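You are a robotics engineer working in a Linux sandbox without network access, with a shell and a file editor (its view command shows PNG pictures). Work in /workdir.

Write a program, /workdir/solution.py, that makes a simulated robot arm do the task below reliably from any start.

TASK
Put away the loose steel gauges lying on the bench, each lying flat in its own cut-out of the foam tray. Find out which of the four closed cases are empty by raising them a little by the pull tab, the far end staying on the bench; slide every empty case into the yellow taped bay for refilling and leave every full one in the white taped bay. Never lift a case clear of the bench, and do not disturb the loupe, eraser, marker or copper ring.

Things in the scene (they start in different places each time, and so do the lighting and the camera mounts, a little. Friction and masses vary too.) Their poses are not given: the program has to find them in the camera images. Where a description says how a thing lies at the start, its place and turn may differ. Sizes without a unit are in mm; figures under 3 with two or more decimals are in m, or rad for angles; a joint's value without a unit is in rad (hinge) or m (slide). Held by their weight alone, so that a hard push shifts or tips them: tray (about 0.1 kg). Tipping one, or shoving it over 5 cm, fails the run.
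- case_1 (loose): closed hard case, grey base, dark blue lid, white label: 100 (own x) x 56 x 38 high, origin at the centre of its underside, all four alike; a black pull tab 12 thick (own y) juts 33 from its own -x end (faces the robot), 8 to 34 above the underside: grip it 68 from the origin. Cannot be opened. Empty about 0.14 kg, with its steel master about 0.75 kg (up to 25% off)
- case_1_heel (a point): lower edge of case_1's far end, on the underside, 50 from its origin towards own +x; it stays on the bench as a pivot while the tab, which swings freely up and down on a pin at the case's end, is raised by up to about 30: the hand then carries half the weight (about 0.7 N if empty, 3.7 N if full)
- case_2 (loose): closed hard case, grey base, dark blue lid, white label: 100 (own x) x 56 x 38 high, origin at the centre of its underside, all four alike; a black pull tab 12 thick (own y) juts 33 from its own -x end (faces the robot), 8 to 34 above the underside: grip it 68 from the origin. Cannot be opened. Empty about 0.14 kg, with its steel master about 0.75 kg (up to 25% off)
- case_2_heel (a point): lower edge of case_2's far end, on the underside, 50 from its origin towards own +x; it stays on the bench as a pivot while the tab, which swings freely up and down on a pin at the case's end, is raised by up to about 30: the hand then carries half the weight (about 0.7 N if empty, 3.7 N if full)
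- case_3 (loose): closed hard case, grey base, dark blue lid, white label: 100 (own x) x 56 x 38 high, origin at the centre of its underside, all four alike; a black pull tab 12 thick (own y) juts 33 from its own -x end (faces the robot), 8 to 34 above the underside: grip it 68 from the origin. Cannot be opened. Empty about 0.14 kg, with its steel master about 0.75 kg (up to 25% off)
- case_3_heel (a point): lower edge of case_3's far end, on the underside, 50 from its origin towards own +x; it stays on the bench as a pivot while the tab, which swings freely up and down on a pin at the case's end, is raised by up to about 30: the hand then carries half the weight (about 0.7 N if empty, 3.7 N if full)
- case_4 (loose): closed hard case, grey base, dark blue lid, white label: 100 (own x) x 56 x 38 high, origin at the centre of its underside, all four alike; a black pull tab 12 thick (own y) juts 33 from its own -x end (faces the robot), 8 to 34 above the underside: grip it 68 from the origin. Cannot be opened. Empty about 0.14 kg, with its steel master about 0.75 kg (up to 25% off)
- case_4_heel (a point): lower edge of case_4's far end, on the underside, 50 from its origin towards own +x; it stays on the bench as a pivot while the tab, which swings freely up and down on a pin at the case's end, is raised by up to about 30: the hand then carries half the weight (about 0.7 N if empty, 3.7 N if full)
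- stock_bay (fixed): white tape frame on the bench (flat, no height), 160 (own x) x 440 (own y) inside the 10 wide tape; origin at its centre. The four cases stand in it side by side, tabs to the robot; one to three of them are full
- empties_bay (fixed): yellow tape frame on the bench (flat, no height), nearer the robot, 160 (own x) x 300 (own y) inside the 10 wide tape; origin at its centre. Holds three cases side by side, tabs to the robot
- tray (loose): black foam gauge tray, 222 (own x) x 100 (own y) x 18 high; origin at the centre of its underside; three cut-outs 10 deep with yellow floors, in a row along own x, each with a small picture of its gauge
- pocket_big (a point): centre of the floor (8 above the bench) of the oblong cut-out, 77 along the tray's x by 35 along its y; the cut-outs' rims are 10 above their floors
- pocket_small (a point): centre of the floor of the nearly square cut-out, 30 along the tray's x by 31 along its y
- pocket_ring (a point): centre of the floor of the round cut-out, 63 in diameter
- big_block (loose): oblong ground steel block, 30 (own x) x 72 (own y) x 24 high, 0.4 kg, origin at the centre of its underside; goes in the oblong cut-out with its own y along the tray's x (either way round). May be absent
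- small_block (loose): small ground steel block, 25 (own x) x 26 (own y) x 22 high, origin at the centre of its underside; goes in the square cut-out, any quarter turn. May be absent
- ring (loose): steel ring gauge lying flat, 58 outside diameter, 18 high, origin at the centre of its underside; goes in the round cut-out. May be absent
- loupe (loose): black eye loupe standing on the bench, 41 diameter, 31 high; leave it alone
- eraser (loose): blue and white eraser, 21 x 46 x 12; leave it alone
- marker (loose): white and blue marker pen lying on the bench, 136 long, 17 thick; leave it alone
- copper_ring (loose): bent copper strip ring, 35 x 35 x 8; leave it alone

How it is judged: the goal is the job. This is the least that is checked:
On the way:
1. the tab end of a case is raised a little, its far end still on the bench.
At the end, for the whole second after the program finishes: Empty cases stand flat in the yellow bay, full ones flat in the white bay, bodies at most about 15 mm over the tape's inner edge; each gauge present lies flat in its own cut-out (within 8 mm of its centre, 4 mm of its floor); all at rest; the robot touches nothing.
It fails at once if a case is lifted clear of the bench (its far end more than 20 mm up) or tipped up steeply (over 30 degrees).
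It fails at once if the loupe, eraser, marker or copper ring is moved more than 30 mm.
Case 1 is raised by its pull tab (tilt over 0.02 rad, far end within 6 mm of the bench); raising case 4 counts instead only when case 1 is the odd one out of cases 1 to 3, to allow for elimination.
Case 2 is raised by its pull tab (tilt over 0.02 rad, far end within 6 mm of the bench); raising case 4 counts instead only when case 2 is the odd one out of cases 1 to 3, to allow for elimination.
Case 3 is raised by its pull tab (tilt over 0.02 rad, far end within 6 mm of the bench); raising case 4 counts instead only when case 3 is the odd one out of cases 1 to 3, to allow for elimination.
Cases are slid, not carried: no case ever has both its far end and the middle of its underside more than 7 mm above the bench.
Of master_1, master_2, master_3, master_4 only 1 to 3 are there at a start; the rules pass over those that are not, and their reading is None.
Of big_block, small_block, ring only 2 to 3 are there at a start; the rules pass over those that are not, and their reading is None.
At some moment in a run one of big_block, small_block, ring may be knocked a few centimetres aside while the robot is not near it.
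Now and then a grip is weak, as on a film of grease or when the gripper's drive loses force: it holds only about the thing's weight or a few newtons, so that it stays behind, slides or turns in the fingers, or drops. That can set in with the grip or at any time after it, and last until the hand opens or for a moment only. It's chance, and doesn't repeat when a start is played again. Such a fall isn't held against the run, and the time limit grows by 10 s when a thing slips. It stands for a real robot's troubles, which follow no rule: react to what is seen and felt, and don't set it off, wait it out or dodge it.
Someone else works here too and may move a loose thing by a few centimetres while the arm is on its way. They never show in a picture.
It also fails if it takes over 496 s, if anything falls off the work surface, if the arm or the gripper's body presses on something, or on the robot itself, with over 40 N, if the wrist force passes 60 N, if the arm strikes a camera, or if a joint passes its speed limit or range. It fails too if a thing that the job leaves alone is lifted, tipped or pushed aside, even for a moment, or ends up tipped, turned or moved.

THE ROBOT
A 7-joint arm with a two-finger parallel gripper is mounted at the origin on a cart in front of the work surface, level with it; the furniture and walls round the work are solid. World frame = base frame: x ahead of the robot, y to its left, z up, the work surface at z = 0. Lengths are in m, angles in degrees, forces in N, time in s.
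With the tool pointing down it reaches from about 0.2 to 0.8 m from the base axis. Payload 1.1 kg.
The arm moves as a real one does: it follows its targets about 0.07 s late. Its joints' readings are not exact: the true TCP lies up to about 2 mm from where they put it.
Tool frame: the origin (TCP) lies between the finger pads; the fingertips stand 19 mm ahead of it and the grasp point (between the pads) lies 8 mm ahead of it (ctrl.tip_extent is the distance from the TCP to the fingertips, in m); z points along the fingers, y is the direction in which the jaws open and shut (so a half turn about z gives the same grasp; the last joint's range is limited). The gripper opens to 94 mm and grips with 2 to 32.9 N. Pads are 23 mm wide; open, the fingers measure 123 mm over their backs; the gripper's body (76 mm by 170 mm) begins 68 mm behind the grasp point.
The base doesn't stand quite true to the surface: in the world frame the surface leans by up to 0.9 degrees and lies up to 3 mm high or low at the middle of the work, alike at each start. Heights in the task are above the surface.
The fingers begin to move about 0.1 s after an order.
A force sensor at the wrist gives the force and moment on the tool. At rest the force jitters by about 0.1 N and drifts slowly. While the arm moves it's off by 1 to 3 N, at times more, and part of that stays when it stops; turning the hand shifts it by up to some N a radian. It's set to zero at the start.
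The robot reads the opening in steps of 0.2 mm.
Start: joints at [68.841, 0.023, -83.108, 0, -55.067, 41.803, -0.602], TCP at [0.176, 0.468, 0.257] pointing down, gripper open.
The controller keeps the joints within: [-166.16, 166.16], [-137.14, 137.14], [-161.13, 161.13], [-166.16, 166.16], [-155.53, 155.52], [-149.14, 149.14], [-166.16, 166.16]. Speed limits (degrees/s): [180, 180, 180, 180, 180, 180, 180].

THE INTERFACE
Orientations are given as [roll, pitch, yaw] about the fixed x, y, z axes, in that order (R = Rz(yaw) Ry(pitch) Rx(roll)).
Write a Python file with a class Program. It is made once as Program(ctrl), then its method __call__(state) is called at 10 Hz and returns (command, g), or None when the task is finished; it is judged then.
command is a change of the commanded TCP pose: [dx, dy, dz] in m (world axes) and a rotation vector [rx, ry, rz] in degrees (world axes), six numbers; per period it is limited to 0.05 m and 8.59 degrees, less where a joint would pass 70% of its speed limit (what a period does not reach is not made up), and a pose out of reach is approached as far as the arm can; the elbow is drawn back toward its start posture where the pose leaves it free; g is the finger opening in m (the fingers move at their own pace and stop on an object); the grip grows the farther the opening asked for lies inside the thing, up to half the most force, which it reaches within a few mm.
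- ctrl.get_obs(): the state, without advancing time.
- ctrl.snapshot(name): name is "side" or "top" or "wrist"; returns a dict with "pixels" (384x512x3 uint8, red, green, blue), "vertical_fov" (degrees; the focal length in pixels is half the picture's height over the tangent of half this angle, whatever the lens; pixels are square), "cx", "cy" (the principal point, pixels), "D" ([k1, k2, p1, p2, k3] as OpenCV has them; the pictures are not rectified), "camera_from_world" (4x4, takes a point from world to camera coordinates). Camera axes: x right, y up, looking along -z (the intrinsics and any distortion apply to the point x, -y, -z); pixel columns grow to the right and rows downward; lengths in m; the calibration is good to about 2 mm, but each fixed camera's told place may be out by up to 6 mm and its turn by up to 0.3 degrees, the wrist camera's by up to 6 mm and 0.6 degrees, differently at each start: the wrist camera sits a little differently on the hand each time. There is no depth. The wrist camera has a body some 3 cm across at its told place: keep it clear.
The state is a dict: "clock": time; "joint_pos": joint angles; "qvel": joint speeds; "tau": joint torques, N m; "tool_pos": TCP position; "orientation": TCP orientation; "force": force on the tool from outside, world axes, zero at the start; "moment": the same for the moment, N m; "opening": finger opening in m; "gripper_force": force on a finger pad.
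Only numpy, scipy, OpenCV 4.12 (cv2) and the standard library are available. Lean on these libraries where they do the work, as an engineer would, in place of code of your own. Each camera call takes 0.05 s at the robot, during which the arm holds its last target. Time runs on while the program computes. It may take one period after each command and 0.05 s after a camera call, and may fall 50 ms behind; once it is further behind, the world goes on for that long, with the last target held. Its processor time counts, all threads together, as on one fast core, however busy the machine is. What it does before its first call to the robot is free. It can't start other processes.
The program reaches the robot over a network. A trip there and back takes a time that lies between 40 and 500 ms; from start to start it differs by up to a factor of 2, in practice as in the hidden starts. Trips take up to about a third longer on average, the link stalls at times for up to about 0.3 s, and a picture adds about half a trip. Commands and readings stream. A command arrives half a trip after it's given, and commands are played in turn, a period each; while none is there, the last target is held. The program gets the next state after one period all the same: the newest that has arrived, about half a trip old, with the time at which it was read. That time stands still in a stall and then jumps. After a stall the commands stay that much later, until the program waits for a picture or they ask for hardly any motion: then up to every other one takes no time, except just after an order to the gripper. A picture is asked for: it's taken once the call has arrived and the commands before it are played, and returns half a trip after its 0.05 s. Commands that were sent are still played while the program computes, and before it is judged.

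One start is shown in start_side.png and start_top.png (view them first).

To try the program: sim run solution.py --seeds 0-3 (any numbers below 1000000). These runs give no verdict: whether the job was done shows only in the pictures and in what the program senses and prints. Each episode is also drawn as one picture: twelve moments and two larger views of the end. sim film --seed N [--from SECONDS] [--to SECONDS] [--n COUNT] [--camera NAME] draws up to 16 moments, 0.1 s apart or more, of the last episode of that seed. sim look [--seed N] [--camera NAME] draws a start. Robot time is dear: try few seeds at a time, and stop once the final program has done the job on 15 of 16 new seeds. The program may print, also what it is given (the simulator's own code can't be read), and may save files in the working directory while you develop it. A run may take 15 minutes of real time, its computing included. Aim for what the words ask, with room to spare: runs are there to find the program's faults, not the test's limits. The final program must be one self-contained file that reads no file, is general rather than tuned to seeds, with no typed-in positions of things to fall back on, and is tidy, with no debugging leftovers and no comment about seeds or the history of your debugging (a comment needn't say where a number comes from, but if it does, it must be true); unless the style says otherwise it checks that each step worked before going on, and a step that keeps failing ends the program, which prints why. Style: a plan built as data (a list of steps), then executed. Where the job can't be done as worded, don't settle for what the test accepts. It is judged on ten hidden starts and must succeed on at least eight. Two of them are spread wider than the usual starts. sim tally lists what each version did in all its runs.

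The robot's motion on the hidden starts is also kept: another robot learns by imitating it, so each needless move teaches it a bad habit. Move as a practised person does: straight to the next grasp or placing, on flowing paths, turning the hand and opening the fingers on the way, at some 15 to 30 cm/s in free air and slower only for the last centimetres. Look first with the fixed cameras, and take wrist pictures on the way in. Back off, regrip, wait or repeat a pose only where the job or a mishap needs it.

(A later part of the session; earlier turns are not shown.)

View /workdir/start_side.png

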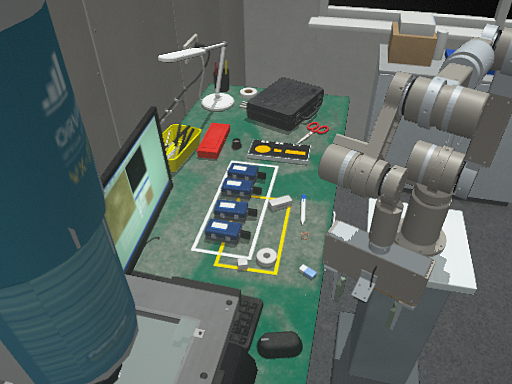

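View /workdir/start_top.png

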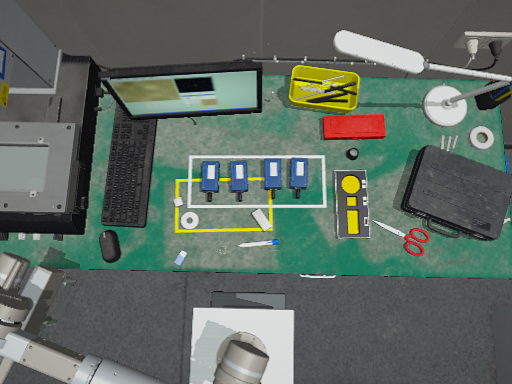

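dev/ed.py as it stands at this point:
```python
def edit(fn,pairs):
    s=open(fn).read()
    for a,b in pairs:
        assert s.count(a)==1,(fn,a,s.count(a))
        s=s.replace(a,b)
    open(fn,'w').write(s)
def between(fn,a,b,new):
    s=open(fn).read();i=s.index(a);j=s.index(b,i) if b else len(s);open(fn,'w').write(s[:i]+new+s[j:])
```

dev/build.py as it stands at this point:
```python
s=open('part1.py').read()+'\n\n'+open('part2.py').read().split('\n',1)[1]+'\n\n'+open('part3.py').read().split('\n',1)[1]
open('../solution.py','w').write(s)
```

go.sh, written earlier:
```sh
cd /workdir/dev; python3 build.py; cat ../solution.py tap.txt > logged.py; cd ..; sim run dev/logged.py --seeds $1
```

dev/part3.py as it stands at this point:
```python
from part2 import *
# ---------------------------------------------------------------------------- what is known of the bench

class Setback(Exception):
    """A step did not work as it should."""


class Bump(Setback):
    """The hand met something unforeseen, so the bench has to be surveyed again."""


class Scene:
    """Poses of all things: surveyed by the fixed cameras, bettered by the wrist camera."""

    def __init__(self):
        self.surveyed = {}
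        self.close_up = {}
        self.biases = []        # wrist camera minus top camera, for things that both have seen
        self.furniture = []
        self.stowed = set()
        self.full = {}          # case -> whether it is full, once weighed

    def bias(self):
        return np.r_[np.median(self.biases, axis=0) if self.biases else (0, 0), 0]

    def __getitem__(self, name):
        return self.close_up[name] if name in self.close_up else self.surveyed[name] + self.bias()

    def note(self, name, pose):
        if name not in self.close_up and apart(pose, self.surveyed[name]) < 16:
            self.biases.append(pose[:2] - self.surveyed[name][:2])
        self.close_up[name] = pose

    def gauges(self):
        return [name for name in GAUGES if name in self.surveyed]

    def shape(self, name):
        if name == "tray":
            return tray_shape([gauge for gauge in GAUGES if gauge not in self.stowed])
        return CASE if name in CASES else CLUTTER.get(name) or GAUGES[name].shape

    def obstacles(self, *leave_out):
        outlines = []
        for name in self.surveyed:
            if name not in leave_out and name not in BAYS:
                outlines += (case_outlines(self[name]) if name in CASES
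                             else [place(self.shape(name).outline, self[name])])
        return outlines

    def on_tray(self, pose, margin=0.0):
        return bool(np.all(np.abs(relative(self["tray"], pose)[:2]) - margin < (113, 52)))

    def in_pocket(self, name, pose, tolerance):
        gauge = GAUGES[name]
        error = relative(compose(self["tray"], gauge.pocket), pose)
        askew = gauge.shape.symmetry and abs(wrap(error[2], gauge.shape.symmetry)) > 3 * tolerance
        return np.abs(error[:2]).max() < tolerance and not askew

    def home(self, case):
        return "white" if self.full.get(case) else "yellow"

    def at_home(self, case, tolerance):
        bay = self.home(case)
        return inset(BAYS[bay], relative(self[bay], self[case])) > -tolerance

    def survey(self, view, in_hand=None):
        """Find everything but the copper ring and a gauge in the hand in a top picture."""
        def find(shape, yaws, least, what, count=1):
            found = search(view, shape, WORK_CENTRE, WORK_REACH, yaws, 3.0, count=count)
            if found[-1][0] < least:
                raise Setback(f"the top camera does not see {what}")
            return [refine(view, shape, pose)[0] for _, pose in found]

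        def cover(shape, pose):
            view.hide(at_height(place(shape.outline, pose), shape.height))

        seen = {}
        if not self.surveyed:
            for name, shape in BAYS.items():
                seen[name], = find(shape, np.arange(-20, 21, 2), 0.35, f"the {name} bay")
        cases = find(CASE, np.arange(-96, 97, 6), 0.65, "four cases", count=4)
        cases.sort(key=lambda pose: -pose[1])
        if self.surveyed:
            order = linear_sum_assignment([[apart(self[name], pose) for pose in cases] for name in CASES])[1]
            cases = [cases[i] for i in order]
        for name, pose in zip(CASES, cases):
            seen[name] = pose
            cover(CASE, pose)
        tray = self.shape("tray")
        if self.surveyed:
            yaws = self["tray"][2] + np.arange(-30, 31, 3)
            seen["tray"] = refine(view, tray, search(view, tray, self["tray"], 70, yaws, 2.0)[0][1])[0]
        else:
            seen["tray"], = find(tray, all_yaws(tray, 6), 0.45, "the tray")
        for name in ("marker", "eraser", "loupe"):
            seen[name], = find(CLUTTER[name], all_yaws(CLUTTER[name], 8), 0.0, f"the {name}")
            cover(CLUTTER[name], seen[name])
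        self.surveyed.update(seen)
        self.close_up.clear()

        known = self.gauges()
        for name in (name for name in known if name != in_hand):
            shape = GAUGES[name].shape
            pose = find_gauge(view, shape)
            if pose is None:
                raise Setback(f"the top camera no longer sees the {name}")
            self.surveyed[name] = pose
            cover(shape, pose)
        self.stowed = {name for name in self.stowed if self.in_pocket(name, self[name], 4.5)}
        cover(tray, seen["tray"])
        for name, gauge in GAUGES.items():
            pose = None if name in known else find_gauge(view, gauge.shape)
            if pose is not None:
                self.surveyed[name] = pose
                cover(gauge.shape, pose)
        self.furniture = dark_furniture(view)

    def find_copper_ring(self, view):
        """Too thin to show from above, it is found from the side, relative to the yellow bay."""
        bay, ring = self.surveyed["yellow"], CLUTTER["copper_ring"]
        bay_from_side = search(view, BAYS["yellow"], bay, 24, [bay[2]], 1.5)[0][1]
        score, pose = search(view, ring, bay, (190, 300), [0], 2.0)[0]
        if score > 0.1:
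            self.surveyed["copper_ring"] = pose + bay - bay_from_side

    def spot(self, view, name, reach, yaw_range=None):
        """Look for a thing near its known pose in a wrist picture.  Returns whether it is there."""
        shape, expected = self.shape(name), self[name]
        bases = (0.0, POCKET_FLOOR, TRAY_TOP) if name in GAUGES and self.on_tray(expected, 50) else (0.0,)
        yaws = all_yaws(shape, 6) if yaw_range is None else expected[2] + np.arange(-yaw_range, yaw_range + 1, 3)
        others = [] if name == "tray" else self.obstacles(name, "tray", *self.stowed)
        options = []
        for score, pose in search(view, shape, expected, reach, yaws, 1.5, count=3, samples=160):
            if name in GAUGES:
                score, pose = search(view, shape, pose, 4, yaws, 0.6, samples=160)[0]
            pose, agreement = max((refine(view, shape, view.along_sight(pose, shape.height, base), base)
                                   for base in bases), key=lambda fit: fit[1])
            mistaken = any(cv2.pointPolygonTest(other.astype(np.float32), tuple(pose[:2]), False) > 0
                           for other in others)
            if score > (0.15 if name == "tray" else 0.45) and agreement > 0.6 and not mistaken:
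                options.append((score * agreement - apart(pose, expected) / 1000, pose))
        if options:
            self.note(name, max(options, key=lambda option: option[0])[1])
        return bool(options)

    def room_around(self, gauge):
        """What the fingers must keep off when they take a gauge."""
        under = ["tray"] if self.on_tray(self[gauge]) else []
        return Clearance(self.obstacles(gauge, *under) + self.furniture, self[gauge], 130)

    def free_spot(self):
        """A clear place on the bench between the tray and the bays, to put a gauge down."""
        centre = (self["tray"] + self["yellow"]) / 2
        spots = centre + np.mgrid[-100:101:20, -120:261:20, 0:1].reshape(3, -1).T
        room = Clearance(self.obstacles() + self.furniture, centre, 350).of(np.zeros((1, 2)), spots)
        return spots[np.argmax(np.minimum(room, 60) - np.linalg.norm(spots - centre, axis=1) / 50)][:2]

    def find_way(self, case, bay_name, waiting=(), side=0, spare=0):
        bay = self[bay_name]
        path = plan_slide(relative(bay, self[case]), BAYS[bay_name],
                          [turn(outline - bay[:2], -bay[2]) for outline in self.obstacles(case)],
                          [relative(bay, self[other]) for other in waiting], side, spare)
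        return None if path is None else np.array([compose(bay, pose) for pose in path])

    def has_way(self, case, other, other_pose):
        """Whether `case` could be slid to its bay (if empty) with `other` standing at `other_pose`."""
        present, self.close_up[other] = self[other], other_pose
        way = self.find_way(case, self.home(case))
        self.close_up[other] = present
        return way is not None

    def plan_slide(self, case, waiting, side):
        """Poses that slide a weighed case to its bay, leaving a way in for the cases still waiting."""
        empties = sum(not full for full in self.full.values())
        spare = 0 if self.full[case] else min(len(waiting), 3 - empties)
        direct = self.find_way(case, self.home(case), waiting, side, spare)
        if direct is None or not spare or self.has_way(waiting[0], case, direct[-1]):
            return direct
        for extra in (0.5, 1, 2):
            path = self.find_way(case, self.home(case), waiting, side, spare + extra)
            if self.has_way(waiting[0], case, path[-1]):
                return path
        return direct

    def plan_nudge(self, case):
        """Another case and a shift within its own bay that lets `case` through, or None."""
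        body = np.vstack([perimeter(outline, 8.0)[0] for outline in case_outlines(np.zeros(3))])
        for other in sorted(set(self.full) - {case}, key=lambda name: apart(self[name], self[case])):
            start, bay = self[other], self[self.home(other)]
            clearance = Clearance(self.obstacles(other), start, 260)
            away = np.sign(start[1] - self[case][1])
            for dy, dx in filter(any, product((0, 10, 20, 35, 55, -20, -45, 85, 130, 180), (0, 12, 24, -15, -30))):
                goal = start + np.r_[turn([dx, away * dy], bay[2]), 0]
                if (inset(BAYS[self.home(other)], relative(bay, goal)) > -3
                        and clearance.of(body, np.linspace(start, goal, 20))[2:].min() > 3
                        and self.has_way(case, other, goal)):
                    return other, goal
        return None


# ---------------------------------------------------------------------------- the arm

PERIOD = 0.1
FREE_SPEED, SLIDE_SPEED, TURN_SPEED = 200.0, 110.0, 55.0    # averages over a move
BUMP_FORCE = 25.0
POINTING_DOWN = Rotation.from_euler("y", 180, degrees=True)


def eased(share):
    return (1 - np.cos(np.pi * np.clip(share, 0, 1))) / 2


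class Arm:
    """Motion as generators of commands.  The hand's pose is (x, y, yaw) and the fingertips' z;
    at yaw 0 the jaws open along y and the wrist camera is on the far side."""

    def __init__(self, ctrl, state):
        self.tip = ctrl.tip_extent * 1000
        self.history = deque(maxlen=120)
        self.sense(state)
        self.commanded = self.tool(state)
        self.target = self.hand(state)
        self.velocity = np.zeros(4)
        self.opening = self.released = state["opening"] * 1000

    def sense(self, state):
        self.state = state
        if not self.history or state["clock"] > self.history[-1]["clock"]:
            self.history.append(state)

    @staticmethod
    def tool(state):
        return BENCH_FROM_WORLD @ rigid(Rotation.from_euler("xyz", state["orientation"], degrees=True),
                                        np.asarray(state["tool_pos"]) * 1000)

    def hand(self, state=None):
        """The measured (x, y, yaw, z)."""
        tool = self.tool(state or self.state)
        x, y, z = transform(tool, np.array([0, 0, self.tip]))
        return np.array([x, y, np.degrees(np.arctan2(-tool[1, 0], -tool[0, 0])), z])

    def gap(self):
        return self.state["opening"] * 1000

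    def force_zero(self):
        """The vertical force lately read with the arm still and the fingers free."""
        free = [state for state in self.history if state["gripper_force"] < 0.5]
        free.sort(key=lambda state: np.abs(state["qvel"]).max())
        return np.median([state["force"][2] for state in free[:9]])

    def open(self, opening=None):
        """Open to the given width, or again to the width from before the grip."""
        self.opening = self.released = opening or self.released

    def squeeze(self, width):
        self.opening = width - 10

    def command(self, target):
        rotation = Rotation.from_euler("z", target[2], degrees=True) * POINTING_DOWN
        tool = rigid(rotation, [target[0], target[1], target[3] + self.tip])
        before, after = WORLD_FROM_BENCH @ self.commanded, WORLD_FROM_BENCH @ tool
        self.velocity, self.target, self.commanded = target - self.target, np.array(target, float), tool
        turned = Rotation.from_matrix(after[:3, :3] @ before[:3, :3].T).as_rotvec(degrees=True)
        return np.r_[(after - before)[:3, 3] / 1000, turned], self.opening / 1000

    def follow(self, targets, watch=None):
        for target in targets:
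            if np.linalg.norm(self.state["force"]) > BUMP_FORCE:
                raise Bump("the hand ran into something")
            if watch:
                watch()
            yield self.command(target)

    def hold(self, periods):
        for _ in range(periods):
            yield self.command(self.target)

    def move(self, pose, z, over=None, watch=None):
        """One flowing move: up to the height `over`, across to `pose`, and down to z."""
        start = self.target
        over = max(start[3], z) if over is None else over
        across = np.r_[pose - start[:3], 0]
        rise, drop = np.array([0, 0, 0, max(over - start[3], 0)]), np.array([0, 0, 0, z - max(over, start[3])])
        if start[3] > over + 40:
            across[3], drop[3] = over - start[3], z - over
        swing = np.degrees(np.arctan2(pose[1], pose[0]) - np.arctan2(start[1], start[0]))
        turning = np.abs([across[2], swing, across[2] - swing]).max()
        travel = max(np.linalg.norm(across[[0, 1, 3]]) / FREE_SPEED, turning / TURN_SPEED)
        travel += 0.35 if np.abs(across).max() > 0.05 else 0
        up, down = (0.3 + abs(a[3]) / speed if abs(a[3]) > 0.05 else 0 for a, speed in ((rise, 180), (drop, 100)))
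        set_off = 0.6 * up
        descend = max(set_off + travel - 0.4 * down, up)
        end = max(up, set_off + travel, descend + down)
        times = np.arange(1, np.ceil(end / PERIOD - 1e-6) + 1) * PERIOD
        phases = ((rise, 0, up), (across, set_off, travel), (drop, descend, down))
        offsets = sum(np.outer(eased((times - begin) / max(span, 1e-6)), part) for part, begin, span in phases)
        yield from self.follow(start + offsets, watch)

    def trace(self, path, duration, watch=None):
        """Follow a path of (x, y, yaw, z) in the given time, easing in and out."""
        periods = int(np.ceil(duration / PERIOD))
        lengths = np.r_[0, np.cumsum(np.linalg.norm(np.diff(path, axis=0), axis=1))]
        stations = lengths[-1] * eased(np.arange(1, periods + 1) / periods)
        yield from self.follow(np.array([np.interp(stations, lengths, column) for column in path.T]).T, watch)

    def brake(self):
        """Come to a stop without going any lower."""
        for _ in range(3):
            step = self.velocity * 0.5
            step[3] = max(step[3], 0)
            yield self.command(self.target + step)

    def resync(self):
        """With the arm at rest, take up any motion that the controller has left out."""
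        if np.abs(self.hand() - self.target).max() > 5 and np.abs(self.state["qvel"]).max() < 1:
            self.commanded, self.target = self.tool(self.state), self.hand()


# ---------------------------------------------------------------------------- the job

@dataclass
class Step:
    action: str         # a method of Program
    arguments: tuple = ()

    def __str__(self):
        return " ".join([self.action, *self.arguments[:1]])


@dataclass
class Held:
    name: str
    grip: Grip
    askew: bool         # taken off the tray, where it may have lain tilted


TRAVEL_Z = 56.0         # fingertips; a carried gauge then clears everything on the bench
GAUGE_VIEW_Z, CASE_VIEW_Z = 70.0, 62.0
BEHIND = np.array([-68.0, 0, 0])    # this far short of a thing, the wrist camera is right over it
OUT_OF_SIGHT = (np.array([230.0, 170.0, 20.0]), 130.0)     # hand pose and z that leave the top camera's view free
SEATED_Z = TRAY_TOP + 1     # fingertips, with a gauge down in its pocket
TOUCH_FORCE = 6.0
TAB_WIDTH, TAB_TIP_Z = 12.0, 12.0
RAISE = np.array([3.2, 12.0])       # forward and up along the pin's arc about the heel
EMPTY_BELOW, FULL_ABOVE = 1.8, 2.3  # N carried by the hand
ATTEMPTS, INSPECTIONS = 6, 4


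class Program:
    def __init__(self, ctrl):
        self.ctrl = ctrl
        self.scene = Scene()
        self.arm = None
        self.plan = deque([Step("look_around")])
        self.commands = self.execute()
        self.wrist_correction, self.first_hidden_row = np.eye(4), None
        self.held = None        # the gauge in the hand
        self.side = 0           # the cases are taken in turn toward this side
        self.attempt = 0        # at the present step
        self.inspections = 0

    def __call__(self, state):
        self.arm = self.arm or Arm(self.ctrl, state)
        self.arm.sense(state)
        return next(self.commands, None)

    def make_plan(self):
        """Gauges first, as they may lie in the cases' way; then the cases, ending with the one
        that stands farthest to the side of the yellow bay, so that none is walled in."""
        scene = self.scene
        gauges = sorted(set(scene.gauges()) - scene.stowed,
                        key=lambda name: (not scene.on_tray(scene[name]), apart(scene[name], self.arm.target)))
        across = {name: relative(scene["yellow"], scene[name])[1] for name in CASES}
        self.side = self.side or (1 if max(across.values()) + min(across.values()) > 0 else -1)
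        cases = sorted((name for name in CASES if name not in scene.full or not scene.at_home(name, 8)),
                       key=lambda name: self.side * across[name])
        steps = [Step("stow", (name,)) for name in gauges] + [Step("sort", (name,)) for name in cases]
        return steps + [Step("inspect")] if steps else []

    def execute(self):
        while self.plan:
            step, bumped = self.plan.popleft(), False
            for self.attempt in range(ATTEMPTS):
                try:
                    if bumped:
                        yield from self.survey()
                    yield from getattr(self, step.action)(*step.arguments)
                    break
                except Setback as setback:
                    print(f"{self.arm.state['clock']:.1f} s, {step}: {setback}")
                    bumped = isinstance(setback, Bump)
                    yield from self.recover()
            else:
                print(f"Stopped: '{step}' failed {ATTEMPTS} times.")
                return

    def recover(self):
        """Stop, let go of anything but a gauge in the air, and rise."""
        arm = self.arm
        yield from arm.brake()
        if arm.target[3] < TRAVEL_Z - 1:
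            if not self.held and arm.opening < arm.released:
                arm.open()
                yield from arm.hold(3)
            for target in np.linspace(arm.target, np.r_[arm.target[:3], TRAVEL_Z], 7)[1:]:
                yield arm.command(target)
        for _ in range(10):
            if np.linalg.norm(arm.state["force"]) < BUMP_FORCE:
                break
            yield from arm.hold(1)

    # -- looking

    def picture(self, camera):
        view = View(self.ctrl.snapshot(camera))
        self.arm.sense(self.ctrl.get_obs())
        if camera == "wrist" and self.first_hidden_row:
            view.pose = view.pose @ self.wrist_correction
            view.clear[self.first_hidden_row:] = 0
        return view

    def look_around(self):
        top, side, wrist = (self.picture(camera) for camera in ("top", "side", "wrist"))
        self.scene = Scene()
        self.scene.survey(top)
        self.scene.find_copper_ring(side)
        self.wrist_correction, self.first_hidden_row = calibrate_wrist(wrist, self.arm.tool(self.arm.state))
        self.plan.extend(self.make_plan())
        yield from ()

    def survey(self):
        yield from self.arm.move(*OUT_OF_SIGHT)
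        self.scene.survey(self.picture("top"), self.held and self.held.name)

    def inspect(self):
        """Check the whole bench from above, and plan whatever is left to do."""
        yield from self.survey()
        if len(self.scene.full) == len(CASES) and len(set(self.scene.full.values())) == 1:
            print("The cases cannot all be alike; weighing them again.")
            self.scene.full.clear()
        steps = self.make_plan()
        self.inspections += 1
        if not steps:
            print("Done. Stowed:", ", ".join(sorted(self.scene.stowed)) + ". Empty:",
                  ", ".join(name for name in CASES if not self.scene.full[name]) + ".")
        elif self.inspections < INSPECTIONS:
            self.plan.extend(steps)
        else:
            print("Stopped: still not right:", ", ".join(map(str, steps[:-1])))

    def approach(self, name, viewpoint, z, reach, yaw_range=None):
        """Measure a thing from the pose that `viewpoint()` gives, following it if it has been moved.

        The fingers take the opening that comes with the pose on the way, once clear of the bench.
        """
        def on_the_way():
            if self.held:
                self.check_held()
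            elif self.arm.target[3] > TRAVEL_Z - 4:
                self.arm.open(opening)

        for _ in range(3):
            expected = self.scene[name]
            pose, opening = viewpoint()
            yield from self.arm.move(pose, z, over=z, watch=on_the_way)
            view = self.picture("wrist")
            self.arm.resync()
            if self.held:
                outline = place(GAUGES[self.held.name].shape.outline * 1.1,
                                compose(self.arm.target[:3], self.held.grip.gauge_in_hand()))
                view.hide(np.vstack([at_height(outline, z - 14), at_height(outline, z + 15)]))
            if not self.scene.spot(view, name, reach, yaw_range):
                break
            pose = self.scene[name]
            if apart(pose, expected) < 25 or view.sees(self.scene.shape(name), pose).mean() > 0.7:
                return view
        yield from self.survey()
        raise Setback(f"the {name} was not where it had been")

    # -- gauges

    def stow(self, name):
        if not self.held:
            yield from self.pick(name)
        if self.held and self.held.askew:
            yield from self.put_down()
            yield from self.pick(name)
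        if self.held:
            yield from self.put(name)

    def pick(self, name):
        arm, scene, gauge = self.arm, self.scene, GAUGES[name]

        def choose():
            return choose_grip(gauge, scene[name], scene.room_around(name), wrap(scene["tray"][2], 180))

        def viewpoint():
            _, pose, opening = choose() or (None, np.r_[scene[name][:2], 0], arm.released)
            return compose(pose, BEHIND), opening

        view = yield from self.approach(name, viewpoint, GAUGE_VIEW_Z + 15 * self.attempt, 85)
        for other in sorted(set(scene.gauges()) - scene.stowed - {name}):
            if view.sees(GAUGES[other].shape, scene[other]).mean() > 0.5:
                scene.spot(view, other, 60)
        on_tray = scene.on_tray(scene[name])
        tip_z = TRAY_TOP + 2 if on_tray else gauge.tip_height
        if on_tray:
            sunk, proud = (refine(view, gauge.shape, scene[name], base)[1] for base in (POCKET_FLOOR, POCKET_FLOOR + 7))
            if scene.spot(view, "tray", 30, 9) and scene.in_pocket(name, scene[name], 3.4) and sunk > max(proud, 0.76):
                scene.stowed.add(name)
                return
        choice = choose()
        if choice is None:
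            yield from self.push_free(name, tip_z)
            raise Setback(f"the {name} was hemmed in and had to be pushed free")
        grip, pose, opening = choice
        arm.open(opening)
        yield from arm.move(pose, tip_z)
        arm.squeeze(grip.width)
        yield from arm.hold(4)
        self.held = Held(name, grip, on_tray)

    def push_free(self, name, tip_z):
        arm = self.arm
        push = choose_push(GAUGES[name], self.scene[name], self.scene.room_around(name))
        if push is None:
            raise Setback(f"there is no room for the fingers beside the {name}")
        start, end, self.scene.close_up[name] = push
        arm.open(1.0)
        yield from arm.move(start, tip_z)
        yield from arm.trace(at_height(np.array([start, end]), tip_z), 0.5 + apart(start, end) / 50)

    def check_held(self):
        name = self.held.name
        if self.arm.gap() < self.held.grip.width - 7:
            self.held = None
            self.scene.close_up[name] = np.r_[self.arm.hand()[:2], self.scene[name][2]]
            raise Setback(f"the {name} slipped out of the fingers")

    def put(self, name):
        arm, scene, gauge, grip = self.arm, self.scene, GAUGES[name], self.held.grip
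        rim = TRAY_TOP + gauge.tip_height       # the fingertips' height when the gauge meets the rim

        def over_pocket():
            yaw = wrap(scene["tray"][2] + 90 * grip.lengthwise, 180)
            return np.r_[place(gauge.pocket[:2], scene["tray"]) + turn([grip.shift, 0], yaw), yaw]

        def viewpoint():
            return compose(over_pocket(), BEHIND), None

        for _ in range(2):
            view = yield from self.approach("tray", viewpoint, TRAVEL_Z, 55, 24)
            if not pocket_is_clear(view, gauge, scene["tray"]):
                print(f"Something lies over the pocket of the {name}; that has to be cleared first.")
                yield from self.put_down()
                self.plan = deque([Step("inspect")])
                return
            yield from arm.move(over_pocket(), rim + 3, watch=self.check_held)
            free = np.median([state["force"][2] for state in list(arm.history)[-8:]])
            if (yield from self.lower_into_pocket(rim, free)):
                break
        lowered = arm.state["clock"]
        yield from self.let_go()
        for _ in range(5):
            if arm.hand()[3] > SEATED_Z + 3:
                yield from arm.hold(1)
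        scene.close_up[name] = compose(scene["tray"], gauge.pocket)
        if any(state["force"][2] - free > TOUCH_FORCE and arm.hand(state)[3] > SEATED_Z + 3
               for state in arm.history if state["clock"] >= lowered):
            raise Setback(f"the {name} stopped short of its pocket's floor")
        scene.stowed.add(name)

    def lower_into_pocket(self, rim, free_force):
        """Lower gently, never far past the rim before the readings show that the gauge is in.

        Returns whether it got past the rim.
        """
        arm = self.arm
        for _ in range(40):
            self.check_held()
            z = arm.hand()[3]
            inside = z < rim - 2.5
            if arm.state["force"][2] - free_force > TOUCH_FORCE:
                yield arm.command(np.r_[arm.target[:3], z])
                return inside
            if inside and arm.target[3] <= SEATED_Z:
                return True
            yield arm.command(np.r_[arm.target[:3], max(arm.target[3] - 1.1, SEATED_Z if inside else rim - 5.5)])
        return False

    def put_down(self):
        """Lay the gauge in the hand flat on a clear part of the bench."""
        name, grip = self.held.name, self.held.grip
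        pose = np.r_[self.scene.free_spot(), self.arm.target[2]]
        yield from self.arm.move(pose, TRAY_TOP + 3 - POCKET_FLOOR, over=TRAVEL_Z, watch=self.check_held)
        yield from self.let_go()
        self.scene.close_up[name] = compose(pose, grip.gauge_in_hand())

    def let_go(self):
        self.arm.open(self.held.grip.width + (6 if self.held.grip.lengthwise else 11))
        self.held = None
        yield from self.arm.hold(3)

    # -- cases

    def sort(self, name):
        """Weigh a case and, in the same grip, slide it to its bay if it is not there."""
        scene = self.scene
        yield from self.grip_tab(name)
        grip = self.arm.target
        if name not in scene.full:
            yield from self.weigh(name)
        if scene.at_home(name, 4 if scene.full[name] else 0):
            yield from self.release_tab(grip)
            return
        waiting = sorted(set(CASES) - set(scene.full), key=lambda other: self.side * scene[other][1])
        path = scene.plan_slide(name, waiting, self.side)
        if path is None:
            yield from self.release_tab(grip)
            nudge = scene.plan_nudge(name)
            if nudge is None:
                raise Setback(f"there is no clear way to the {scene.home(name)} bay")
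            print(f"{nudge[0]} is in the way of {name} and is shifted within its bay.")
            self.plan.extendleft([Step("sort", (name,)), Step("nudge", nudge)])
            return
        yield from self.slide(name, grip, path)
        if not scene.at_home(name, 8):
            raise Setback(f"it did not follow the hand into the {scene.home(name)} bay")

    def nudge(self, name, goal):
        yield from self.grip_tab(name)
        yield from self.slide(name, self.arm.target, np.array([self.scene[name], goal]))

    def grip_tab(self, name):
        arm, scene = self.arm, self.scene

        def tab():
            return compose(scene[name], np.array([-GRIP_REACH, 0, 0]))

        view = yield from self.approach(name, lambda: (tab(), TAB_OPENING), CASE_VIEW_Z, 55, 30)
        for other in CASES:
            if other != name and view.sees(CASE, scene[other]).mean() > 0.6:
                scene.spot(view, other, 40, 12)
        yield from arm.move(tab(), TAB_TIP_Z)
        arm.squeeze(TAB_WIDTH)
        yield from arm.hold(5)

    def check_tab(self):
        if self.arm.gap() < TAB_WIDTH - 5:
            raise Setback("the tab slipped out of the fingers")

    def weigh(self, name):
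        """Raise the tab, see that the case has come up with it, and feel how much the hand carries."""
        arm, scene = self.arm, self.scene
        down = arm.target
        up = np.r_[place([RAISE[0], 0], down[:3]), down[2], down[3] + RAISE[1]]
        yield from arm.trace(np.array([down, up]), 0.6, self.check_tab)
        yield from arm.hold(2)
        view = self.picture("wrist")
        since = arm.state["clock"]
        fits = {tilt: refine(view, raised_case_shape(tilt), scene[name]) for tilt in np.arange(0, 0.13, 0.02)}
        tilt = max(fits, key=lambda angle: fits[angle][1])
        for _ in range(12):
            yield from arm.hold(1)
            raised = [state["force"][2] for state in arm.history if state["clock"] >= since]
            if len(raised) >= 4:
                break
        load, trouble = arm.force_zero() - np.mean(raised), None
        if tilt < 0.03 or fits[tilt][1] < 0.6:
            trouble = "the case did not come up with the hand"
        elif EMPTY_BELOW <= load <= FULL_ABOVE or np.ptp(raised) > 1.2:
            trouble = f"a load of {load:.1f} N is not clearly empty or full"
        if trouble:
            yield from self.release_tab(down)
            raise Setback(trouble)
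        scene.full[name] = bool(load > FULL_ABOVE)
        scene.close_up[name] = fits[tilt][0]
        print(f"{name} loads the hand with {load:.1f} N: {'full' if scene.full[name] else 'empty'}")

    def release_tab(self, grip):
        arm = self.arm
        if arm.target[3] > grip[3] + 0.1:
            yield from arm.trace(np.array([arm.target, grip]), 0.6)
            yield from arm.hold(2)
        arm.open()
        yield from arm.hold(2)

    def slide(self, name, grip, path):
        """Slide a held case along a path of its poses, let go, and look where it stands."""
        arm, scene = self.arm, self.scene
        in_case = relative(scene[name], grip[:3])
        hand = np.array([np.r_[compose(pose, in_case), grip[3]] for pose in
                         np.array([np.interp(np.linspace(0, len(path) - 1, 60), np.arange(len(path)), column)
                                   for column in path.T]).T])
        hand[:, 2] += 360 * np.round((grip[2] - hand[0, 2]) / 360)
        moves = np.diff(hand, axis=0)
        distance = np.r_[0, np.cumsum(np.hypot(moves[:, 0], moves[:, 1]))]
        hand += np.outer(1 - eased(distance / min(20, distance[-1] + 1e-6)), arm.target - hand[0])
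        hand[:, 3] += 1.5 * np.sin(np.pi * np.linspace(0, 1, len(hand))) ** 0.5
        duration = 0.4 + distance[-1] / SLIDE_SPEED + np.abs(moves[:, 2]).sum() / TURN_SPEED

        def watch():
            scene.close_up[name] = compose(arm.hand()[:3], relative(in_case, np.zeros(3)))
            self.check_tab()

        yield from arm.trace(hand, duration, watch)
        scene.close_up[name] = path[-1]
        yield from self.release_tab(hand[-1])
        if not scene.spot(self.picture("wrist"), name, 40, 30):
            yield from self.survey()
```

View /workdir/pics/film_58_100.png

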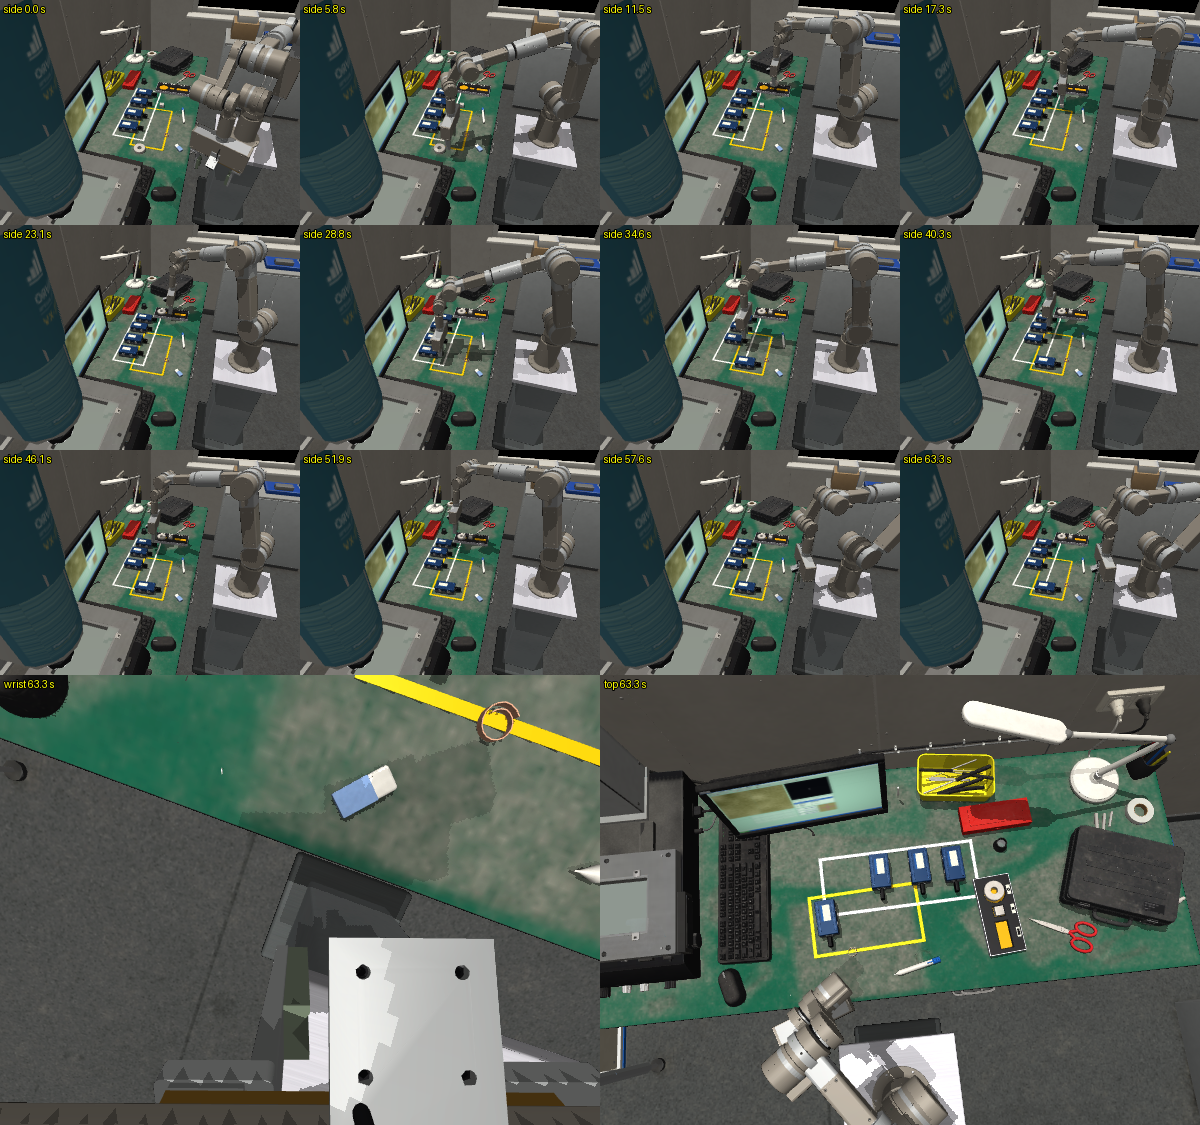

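```bash
cd /workdir/dev; cat go.sh; cat tap.txt; cat replay.py; bash go.sh 100; ls -t ../data data 2>/dev/null | head -5
```

```text
cd /workdir/dev; python3 build.py; cat ../solution.py tap.txt > logged.py; cd ..; sim run dev/logged.py --seeds $1


# ---- development logging
import pickle, time
_P=Program
class Tap:
    def __init__(s,c,log): s.c=c;s.log=log;s.tip_extent=c.tip_extent
    def get_obs(s): return s.c.get_obs()
    def snapshot(s,n):
        a=s.c.snapshot(n);s.log['pics'].append((n,a,len(s.log['st'])));return a
class Program(_P):
    def __init__(s,c):
        s.log={'pics':[],'st':[],'ev':[]};super().__init__(Tap(c,s.log));s.fn='/workdir/data/r_%d.pkl'%time.time_ns();print(s.fn)
        g=globals()
        if not hasattr(Scene,'_spot'):
            Scene._spot=Scene.spot
        def spot(sc,view,name,reach,yr=None):
            e=sc[name];r=Scene._spot(sc,view,name,reach,yr)
            s.log['ev'].append(('spot',len(s.log['pics'])-1,name,r,e,sc[name],view.pose.copy(),set(sc.stowed),view.clear.copy()));return r
        Scene.spot=spot
    def __call__(s,st):
        try: r=super().__call__(st)
        except Exception:
            import traceback;print(traceback.format_exc());r=None
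        s.log['st'].append((st,s.arm.target.copy(),s.arm.opening,s.arm.hand(st)))
        if r is None:
            s.log['scene']=dict(s.scene.__dict__);s.log['corr']=(s.wrist_correction,s.first_hidden_row);pickle.dump(s.log,open(s.fn,'wb'))
        return r
_refine=refine
def _exec(s):
    yield from _P.execute(s)
    print('end %.1f'%s.arm.state['clock'])
    if not AUDIT: return
    sc=s.scene;s.log['scene0']={k:(v.copy()) for k,v in sc.__dict__.items()}
    for n in sc.gauges():
        G=GAUGES[n];p=compose(sc['tray'],G.pocket*[1,1,0]);top=relative(p,sc[n])
        yield from s.arm.move(compose(p,np.array([-70,-17,0])),70)
        v=s.picture('wrist');sc.spot(v,'tray',30,9);sc.spot(v,n,20)
        a=[refine(v,G.shape,sc[n],b)[1] for b in (4,8,12,18)]
        print(n,'in pocket',np.round(relative(compose(sc['tray'],G.pocket*[1,1,0]),sc[n])[:2],1),'top',np.round(top[:2],1),'base 4/8/12/18',np.round(a,2))
Program.execute=_exec
AUDIT=True
from part3 import *
import pickle,glob,sys,time
np.set_printoptions(precision=2,suppress=True,linewidth=200)
T=[];n=0
for f in sorted(glob.glob('../data/r_*'))[1:]:
    L=pickle.load(open(f,'rb'))
    for e in L['ev']:
        _,i,name,r,ex,p,pose,stowed,clear=e
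        if name not in GAUGES:continue
        sc=Scene();sc.surveyed={name:ex,'tray':L['scene']['surveyed']['tray']};v=View(L['pics'][i][1]);v.pose=pose;v.clear=clear
        t=time.process_time();ok=sc.spot(v,name,85);T.append(time.process_time()-t);n+=1
        if not(ok and r and apart(sc[name],p)<.6):print(f[-10:],i,name,r,ok,sc[name]-p)
print(n,np.mean(T),max(T))
seed 100: ran (69.38 s, 2.17 s of it while the program computed)
  peaks (forces smoothed over 0.04 s; joint_speed as a share of its limit): {'wrist_N': 4.44, 'joint_speed': 0.25}; upsets: ['ring knocked at 15.8 s']
  printed:
    /workdir/data/r_1799223003285627574.pkl
    case_1 loads the hand with 1.3 N: empty
    case_2 loads the hand with 3.4 N: full
    case_3 loads the hand with 3.7 N: full
    case_4 loads the hand with 3.8 N: full
    55.2 s, inspect: the top camera no longer sees the ring
    56.7 s, inspect: the top camera no longer sees the ring
    57.9 s, inspect: the top camera no longer sees the ring
    59.0 s, inspect: the top camera no longer sees the ring
    60.2 s, inspect: the top camera no longer sees the ring
    61.6 s, inspect: the top camera no longer sees the ring
    Stopped: 'inspect' failed 6 times.
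    end 62.1
    ring in pocket [ 26.8 554.6] top [ 25.3 554.9] base 4/8/12/18 [0. 0. 0. 0.]
    small_block in pocket [ 28.6 190.3] top [ 28.5 190.1] base 4/8/12/18 [0. 0. 0. 0.]
seed 100 drawn, picture: /workdir/pics/film_59_100.png
1 run
../data:
r_1799223003285627574.pkl
r_1799222422453676648.pkl
r_1799222422460267616.pkl
r_1799222168186948562.pkl
```

```bash
cd /workdir/dev; cat > d1.py <<'EOF'
from part3 import *
import pickle,glob
np.set_printoptions(precision=2,suppress=True,linewidth=200)
L=pickle.load(open('../data/r_1799223003285627574.pkl','rb'))
tops=[p for p in L['pics'] if p[0]=='top']
sc=Scene();sc.survey(View(tops[0][1]));print(sc.surveyed)
print(L['scene0']['surveyed'])
v=View(tops[1][1])
for n in ('marker','eraser','loupe'):
    for t in (0,1):
        print(n,t,search(View(tops[t][1]),CLUTTER[n],WORK_CENTRE,WORK_REACH,all_yaws(CLUTTER[n],8),3.0,count=2))
print(find_gauge(v,GAUGES['ring'].shape))
cv2.imwrite('../pics/z.png',np.hstack([cv2.resize(t[1]['pixels'][:,:,::-1],None,fx=1.5,fy=1.5) for t in tops[:2]]))
EOF
OMP_NUM_THREADS=1 python3 d1.py; cat part3.py | head -5; ls ../data | wc -l; ls ../data | head -60
```

View /workdir/pics/z.png

```text
{'white': array([598.92, -64.35,   1.67]), 'yellow': array([486.08,  43.61,   2.78]), 'case_1': array([609.13,  97.49,   4.2 ]), 'case_2': array([616.17,  -9.39,   0.68]), 'case_3': array([ 619.92, -123.85,    2.31]), 'case_4': array([ 616.51, -223.1 ,    2.33]), 'tray': array([ 447.44, -339.48,    2.53]), 'marker': array([336.39, -88.85, 282.2 ]), 'eraser': array([317.7 , 163.1 , 138.48]), 'loupe': array([ 662.24, -370.17,    0.  ]), 'ring': array([506.03, 223.94,   0.  ]), 'small_block': array([ 479.73, -143.89,    9.02])}
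{'white': array([598.92, -64.35,   1.67]), 'yellow': array([486.08,  43.61,   2.78]), 'case_1': array([497.87, 155.74,  -3.24]), 'case_2': array([616.36,  -9.81,   0.74]), 'case_3': array([ 620.56, -123.77,    2.21]), 'case_4': array([ 617.5 , -221.98,    2.17]), 'tray': array([ 459.  , -336.31,    4.44]), 'marker': array([336.41, -88.97, 282.19]), 'eraser': array([ 512.16, -325.91,  251.39]), 'loupe': array([ 662.24, -370.21,    0.  ]), 'ring': array([506.03, 223.94,   0.  ]), 'small_block': array([ 479.73, -143.89,    9.02]), 'copper_ring': array([397.08,  89.61,   0.  ])}
marker 0 [(0.8853115439414978, array([337., -89., 280.])), (0.7745033502578735, array([ 514., -173.,  272.]))]
marker 1 [(0.8859615921974182, array([337., -89., 280.])), (0.7750979661941528, array([ 514., -173.,  272.]))]
eraser 0 [(0.8534296751022339, array([316., 163., 136.])), (0.5755757689476013, array([ 472., -143.,    0.]))]
eraser 1 [(0.5750432014465332, array([ 514., -323.,  248.])), (0.5643625855445862, array([538., 172.,  64.]))]
loupe 0 [(0.8837745785713196, array([ 664., -371.,    0.])), (0.5360541939735413, array([ 658., -260.,    0.]))]
loupe 1 [(0.8853151202201843, array([ 664., -371.,    0.])), (0.5469453930854797, array([ 658., -260.,    0.]))]
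[ 527.95 -330.56    0.  ]
from part2 import *
# ---------------------------------------------------------------------------- what is known of the bench

class Setback(Exception):
    """A step did not work as it should."""
58
cal.pkl
cal2.pkl
lay.pkl
p1.pkl
r_1799220919098008083.pkl
r_1799221225447095131.pkl
r_1799221225615090113.pkl
r_1799221225841324584.pkl
r_1799221226430132428.pkl
r_1799221447814456640.pkl
r_1799221447997770090.pkl
r_1799221584667967192.pkl
r_1799221584784787797.pkl
r_1799221584931958573.pkl
r_1799221585218107795.pkl
r_1799221832734836354.pkl
r_1799221832748437685.pkl
r_1799221832796418122.pkl
r_1799221832925518342.pkl
r_1799222168186948562.pkl
r_1799222168187019948.pkl
r_1799222422453676648.pkl
r_1799222422460267616.pkl
r_1799223003285627574.pkl
s0_1799219068737681737.pkl
s0_1799219070723033926.pkl
s0_1799219094392259870.pkl
s0_1799219095751960748.pkl
s0_1799219096277265365.pkl
s0_1799219097186543061.pkl
s0_1799219102608845411.pkl
s0_1799219105018272023.pkl
s0_1799219105141257484.pkl
s0_1799219105315789968.pkl
s0_1799219111209085734.pkl
s0_1799219112213771342.pkl
s0_1799219113231575434.pkl
s0_1799219115098627896.pkl
s0_1799219119159902278.pkl
s0_1799219120745148686.pkl
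s0_1799219123025636614.pkl
s0_1799219124214443846.pkl
s1_1799219526581316229.pkl
s1_1799219527072829770.pkl
s1_1799219527728557373.pkl
s1_1799219527781587634.pkl
s1_1799219536534988027.pkl
s1_1799219536701358705.pkl
s1_1799219537486408826.pkl
s1_1799219537978170411.pkl
s1_1799219544644483034.pkl
s1_1799219545638314885.pkl
s1_1799219546195389976.pkl
s1_1799219546867080343.pkl
s1_1799219552606425617.pkl
s1_1799219553093239840.pkl
s1_1799219554266601832.pkl
s1_1799219555514866075.pkl
```

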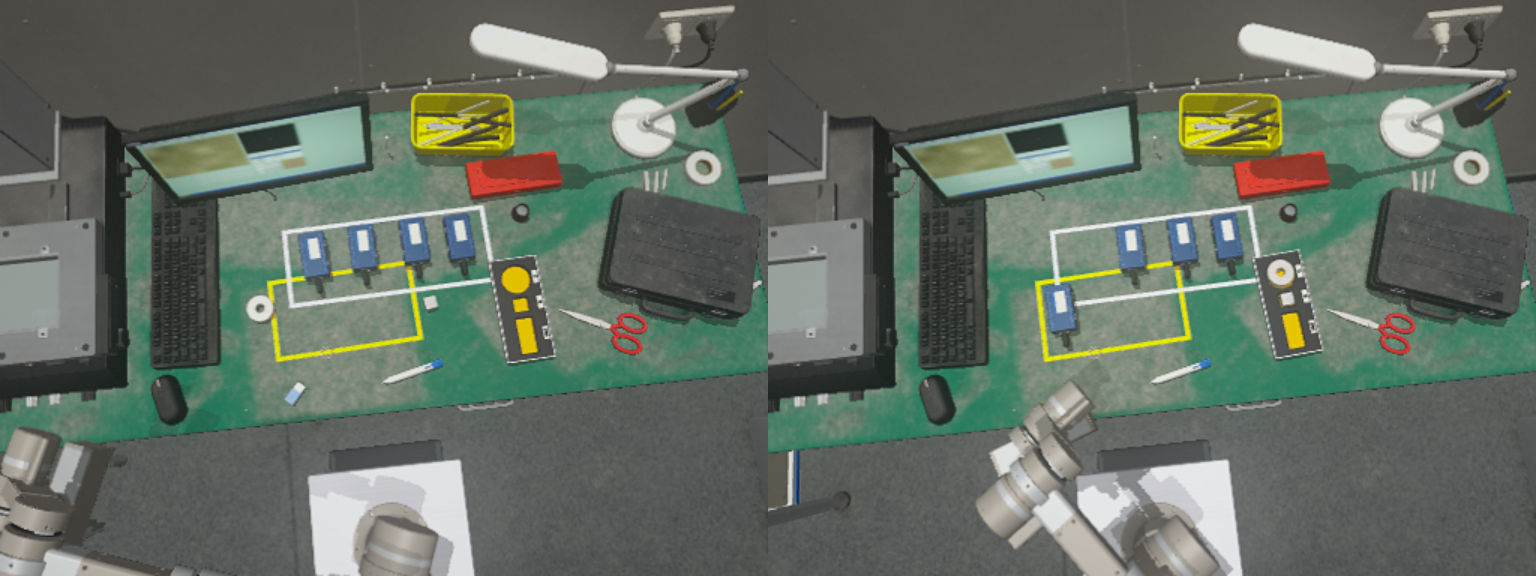

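```bash
cd /workdir/dev; cat > fix9.py <<'EOF'
from ed import edit
edit('part3.py',[
("""            seen[name], = find(CLUTTER[name], all_yaws(CLUTTER[name], 8), 0.0, f"the {name}")
            cover(CLUTTER[name], seen[name])
        self.surveyed.update(seen)
        self.close_up.clear()

""","""            shape = CLUTTER[name]
            if self.surveyed:       # the arm may hide it now
                score, pose = search(view, shape, self.surveyed[name], 50, all_yaws(shape, 8), 3.0)[0]
                seen[name] = refine(view, shape, pose)[0] if score > 0.72 else self.surveyed[name]
            else:
                seen[name], = find(shape, all_yaws(shape, 8), 0.0, f"the {name}")
            cover(shape, seen[name])

"""),
("""            self.surveyed[name] = pose
            cover(shape, pose)
        self.stowed = {name for name in self.stowed if self.in_pocket(name, self[name], 4.5)}
""","""            seen[name] = pose
            cover(shape, pose)
"""),
("""                self.surveyed[name] = pose
                cover(gauge.shape, pose)
""","""                seen[name] = pose
                cover(gauge.shape, pose)
        self.surveyed.update(seen)
        self.close_up.clear()
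        self.stowed = {name for name in self.stowed if self.in_pocket(name, self[name], 4.5)}
"""),
("""        self.target = self.hand(state)
        self.velocity""","""        self.target = self.start = self.hand(state)
        self.velocity"""),
("""        yield from self.arm.move(*OUT_OF_SIGHT)
        self.scene.survey(self.picture("top"), self.held and self.held.name)
""","""        \"\"\"Draw back and survey the bench; from farther back if the arm may be hiding something.\"\"\"
        arm, in_hand = self.arm, self.held and self.held.name
        if apart(arm.target, arm.start) > 1:
            yield from arm.move(*DRAWN_BACK)
            try:
                return self.scene.survey(self.picture("top"), in_hand)
            except Setback:
                yield from arm.move(arm.start[:3], arm.start[3])
        self.scene.survey(self.picture("top"), in_hand)
"""),
("OUT_OF_SIGHT = (np.array([230.0, 170.0, 20.0]), 130.0)     # hand pose and z that leave the top camera's view free",
 "DRAWN_BACK = (np.array([205.0, 200.0, 25.0]), 130.0)    # hand pose and z for a picture from the top camera"),
])
EOF
python3 fix9.py; python3 build.py; grep -n OUT_OF_SIGHT *.py *.txt | grep -v "logged\|fix\|tidy\|inj.py"
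cat > d2.py <<'EOF'
from part3 import *
import pickle,glob
np.set_printoptions(precision=1,suppress=True,linewidth=200)
for f in sorted(glob.glob('../data/r_*')):
    L=pickle.load(open(f,'rb'))
    tops=[p for p in L['pics'] if p[0]=='top']
    sc=Scene();sc.survey(View(tops[0][1]));a=dict(sc.surveyed)
    sc.stowed=set(sc.gauges())
    try: sc.survey(View(tops[-1][1]))
    except Setback as e: print(e)
    print(f[-10:],len(tops),sc.gauges(),sc.stowed,[round(apart(a[n],sc[n]),1) for n in ('marker','eraser','loupe')],L['st'][0][1])
EOF
OMP_NUM_THREADS=1 python3 d2.py
```

View /workdir/pics/film_58_103.png

```text
008083.pkl 2 ['big_block', 'ring', 'small_block'] {'big_block'} [0.0, 0.1, 0.0] [174.8 462.8  69.4 241.9]
095131.pkl 2 ['ring', 'small_block'] {'small_block', 'ring'} [0.0, 0.0, 0.0] [174.6 462.8  69.2 242.2]
090113.pkl 1 ['big_block', 'ring'] set() [0.0, 0.0, 0.0] [174.5 462.8  69.2 242.3]
324584.pkl 2 ['big_block', 'small_block'] {'big_block', 'small_block'} [0.0, 0.0, 0.0] [175.1 463.   69.  241.8]
132428.pkl 6 ['big_block', 'ring', 'small_block'] {'small_block'} [0.0, 0.1, 0.1] [174.8 462.9  69.1 242.2]
456640.pkl 2 ['big_block', 'ring', 'small_block'] {'big_block', 'small_block', 'ring'} [0.0, 0.1, 0.1] [174.8 462.9  69.1 242.2]
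770090.pkl 2 ['big_block', 'ring'] {'big_block', 'ring'} [0.0, 0.0, 0.0] [174.5 462.8  69.2 242.3]
967192.pkl 2 ['big_block', 'small_block'] {'big_block', 'small_block'} [0.0, 0.0, 0.0] [175.3 463.4  69.  242.1]
787797.pkl 2 ['big_block', 'ring', 'small_block'] {'big_block', 'small_block', 'ring'} [0.0, 0.0, 0.1] [175.  462.9  69.2 242. ]
958573.pkl 2 ['big_block', 'ring', 'small_block'] {'big_block', 'small_block', 'ring'} [0.0, 0.0, 0.0] [174.7 462.7  68.8 241.5]
107795.pkl 3 ['big_block', 'ring', 'small_block'] {'big_block', 'small_block', 'ring'} [56.5, 0.0, 0.0] [174.8 462.7  69.4 241.8]
836354.pkl 2 ['ring', 'small_block'] {'small_block', 'ring'} [0.1, 0.0, 0.0] [175.2 463.2  69.1 242.1]
437685.pkl 2 ['big_block', 'small_block'] {'big_block', 'small_block'} [0.1, 0.0, 0.1] [175.  463.1  68.9 241.7]
418122.pkl 6 ['big_block', 'small_block'] {'big_block', 'small_block'} [0.0, 0.0, 0.1] [174.8 462.9  69.  242.1]
518342.pkl 2 ['big_block', 'ring', 'small_block'] {'big_block', 'small_block', 'ring'} [0.0, 0.0, 0.1] [174.9 462.9  69.1 242. ]
948562.pkl 3 ['big_block', 'ring', 'small_block'] {'big_block', 'small_block', 'ring'} [0.0, 0.1, 0.0] [174.8 462.9  69.1 242.2]
019948.pkl 3 ['big_block', 'small_block'] {'big_block', 'small_block'} [0.0, 0.0, 0.0] [175.1 463.   69.  241.8]
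676648.pkl 3 ['big_block', 'small_block'] {'big_block', 'small_block'} [0.0, 0.0, 0.0] [175.1 463.   69.  241.8]
267616.pkl 3 ['big_block', 'ring', 'small_block'] {'big_block', 'small_block', 'ring'} [0.0, 0.1, 0.0] [174.8 462.9  69.1 242.2]
627574.pkl 7 ['ring', 'small_block'] {'small_block', 'ring'} [0.1, 0.0, 0.0] [175.1 463.1  69.1 242.1]
```

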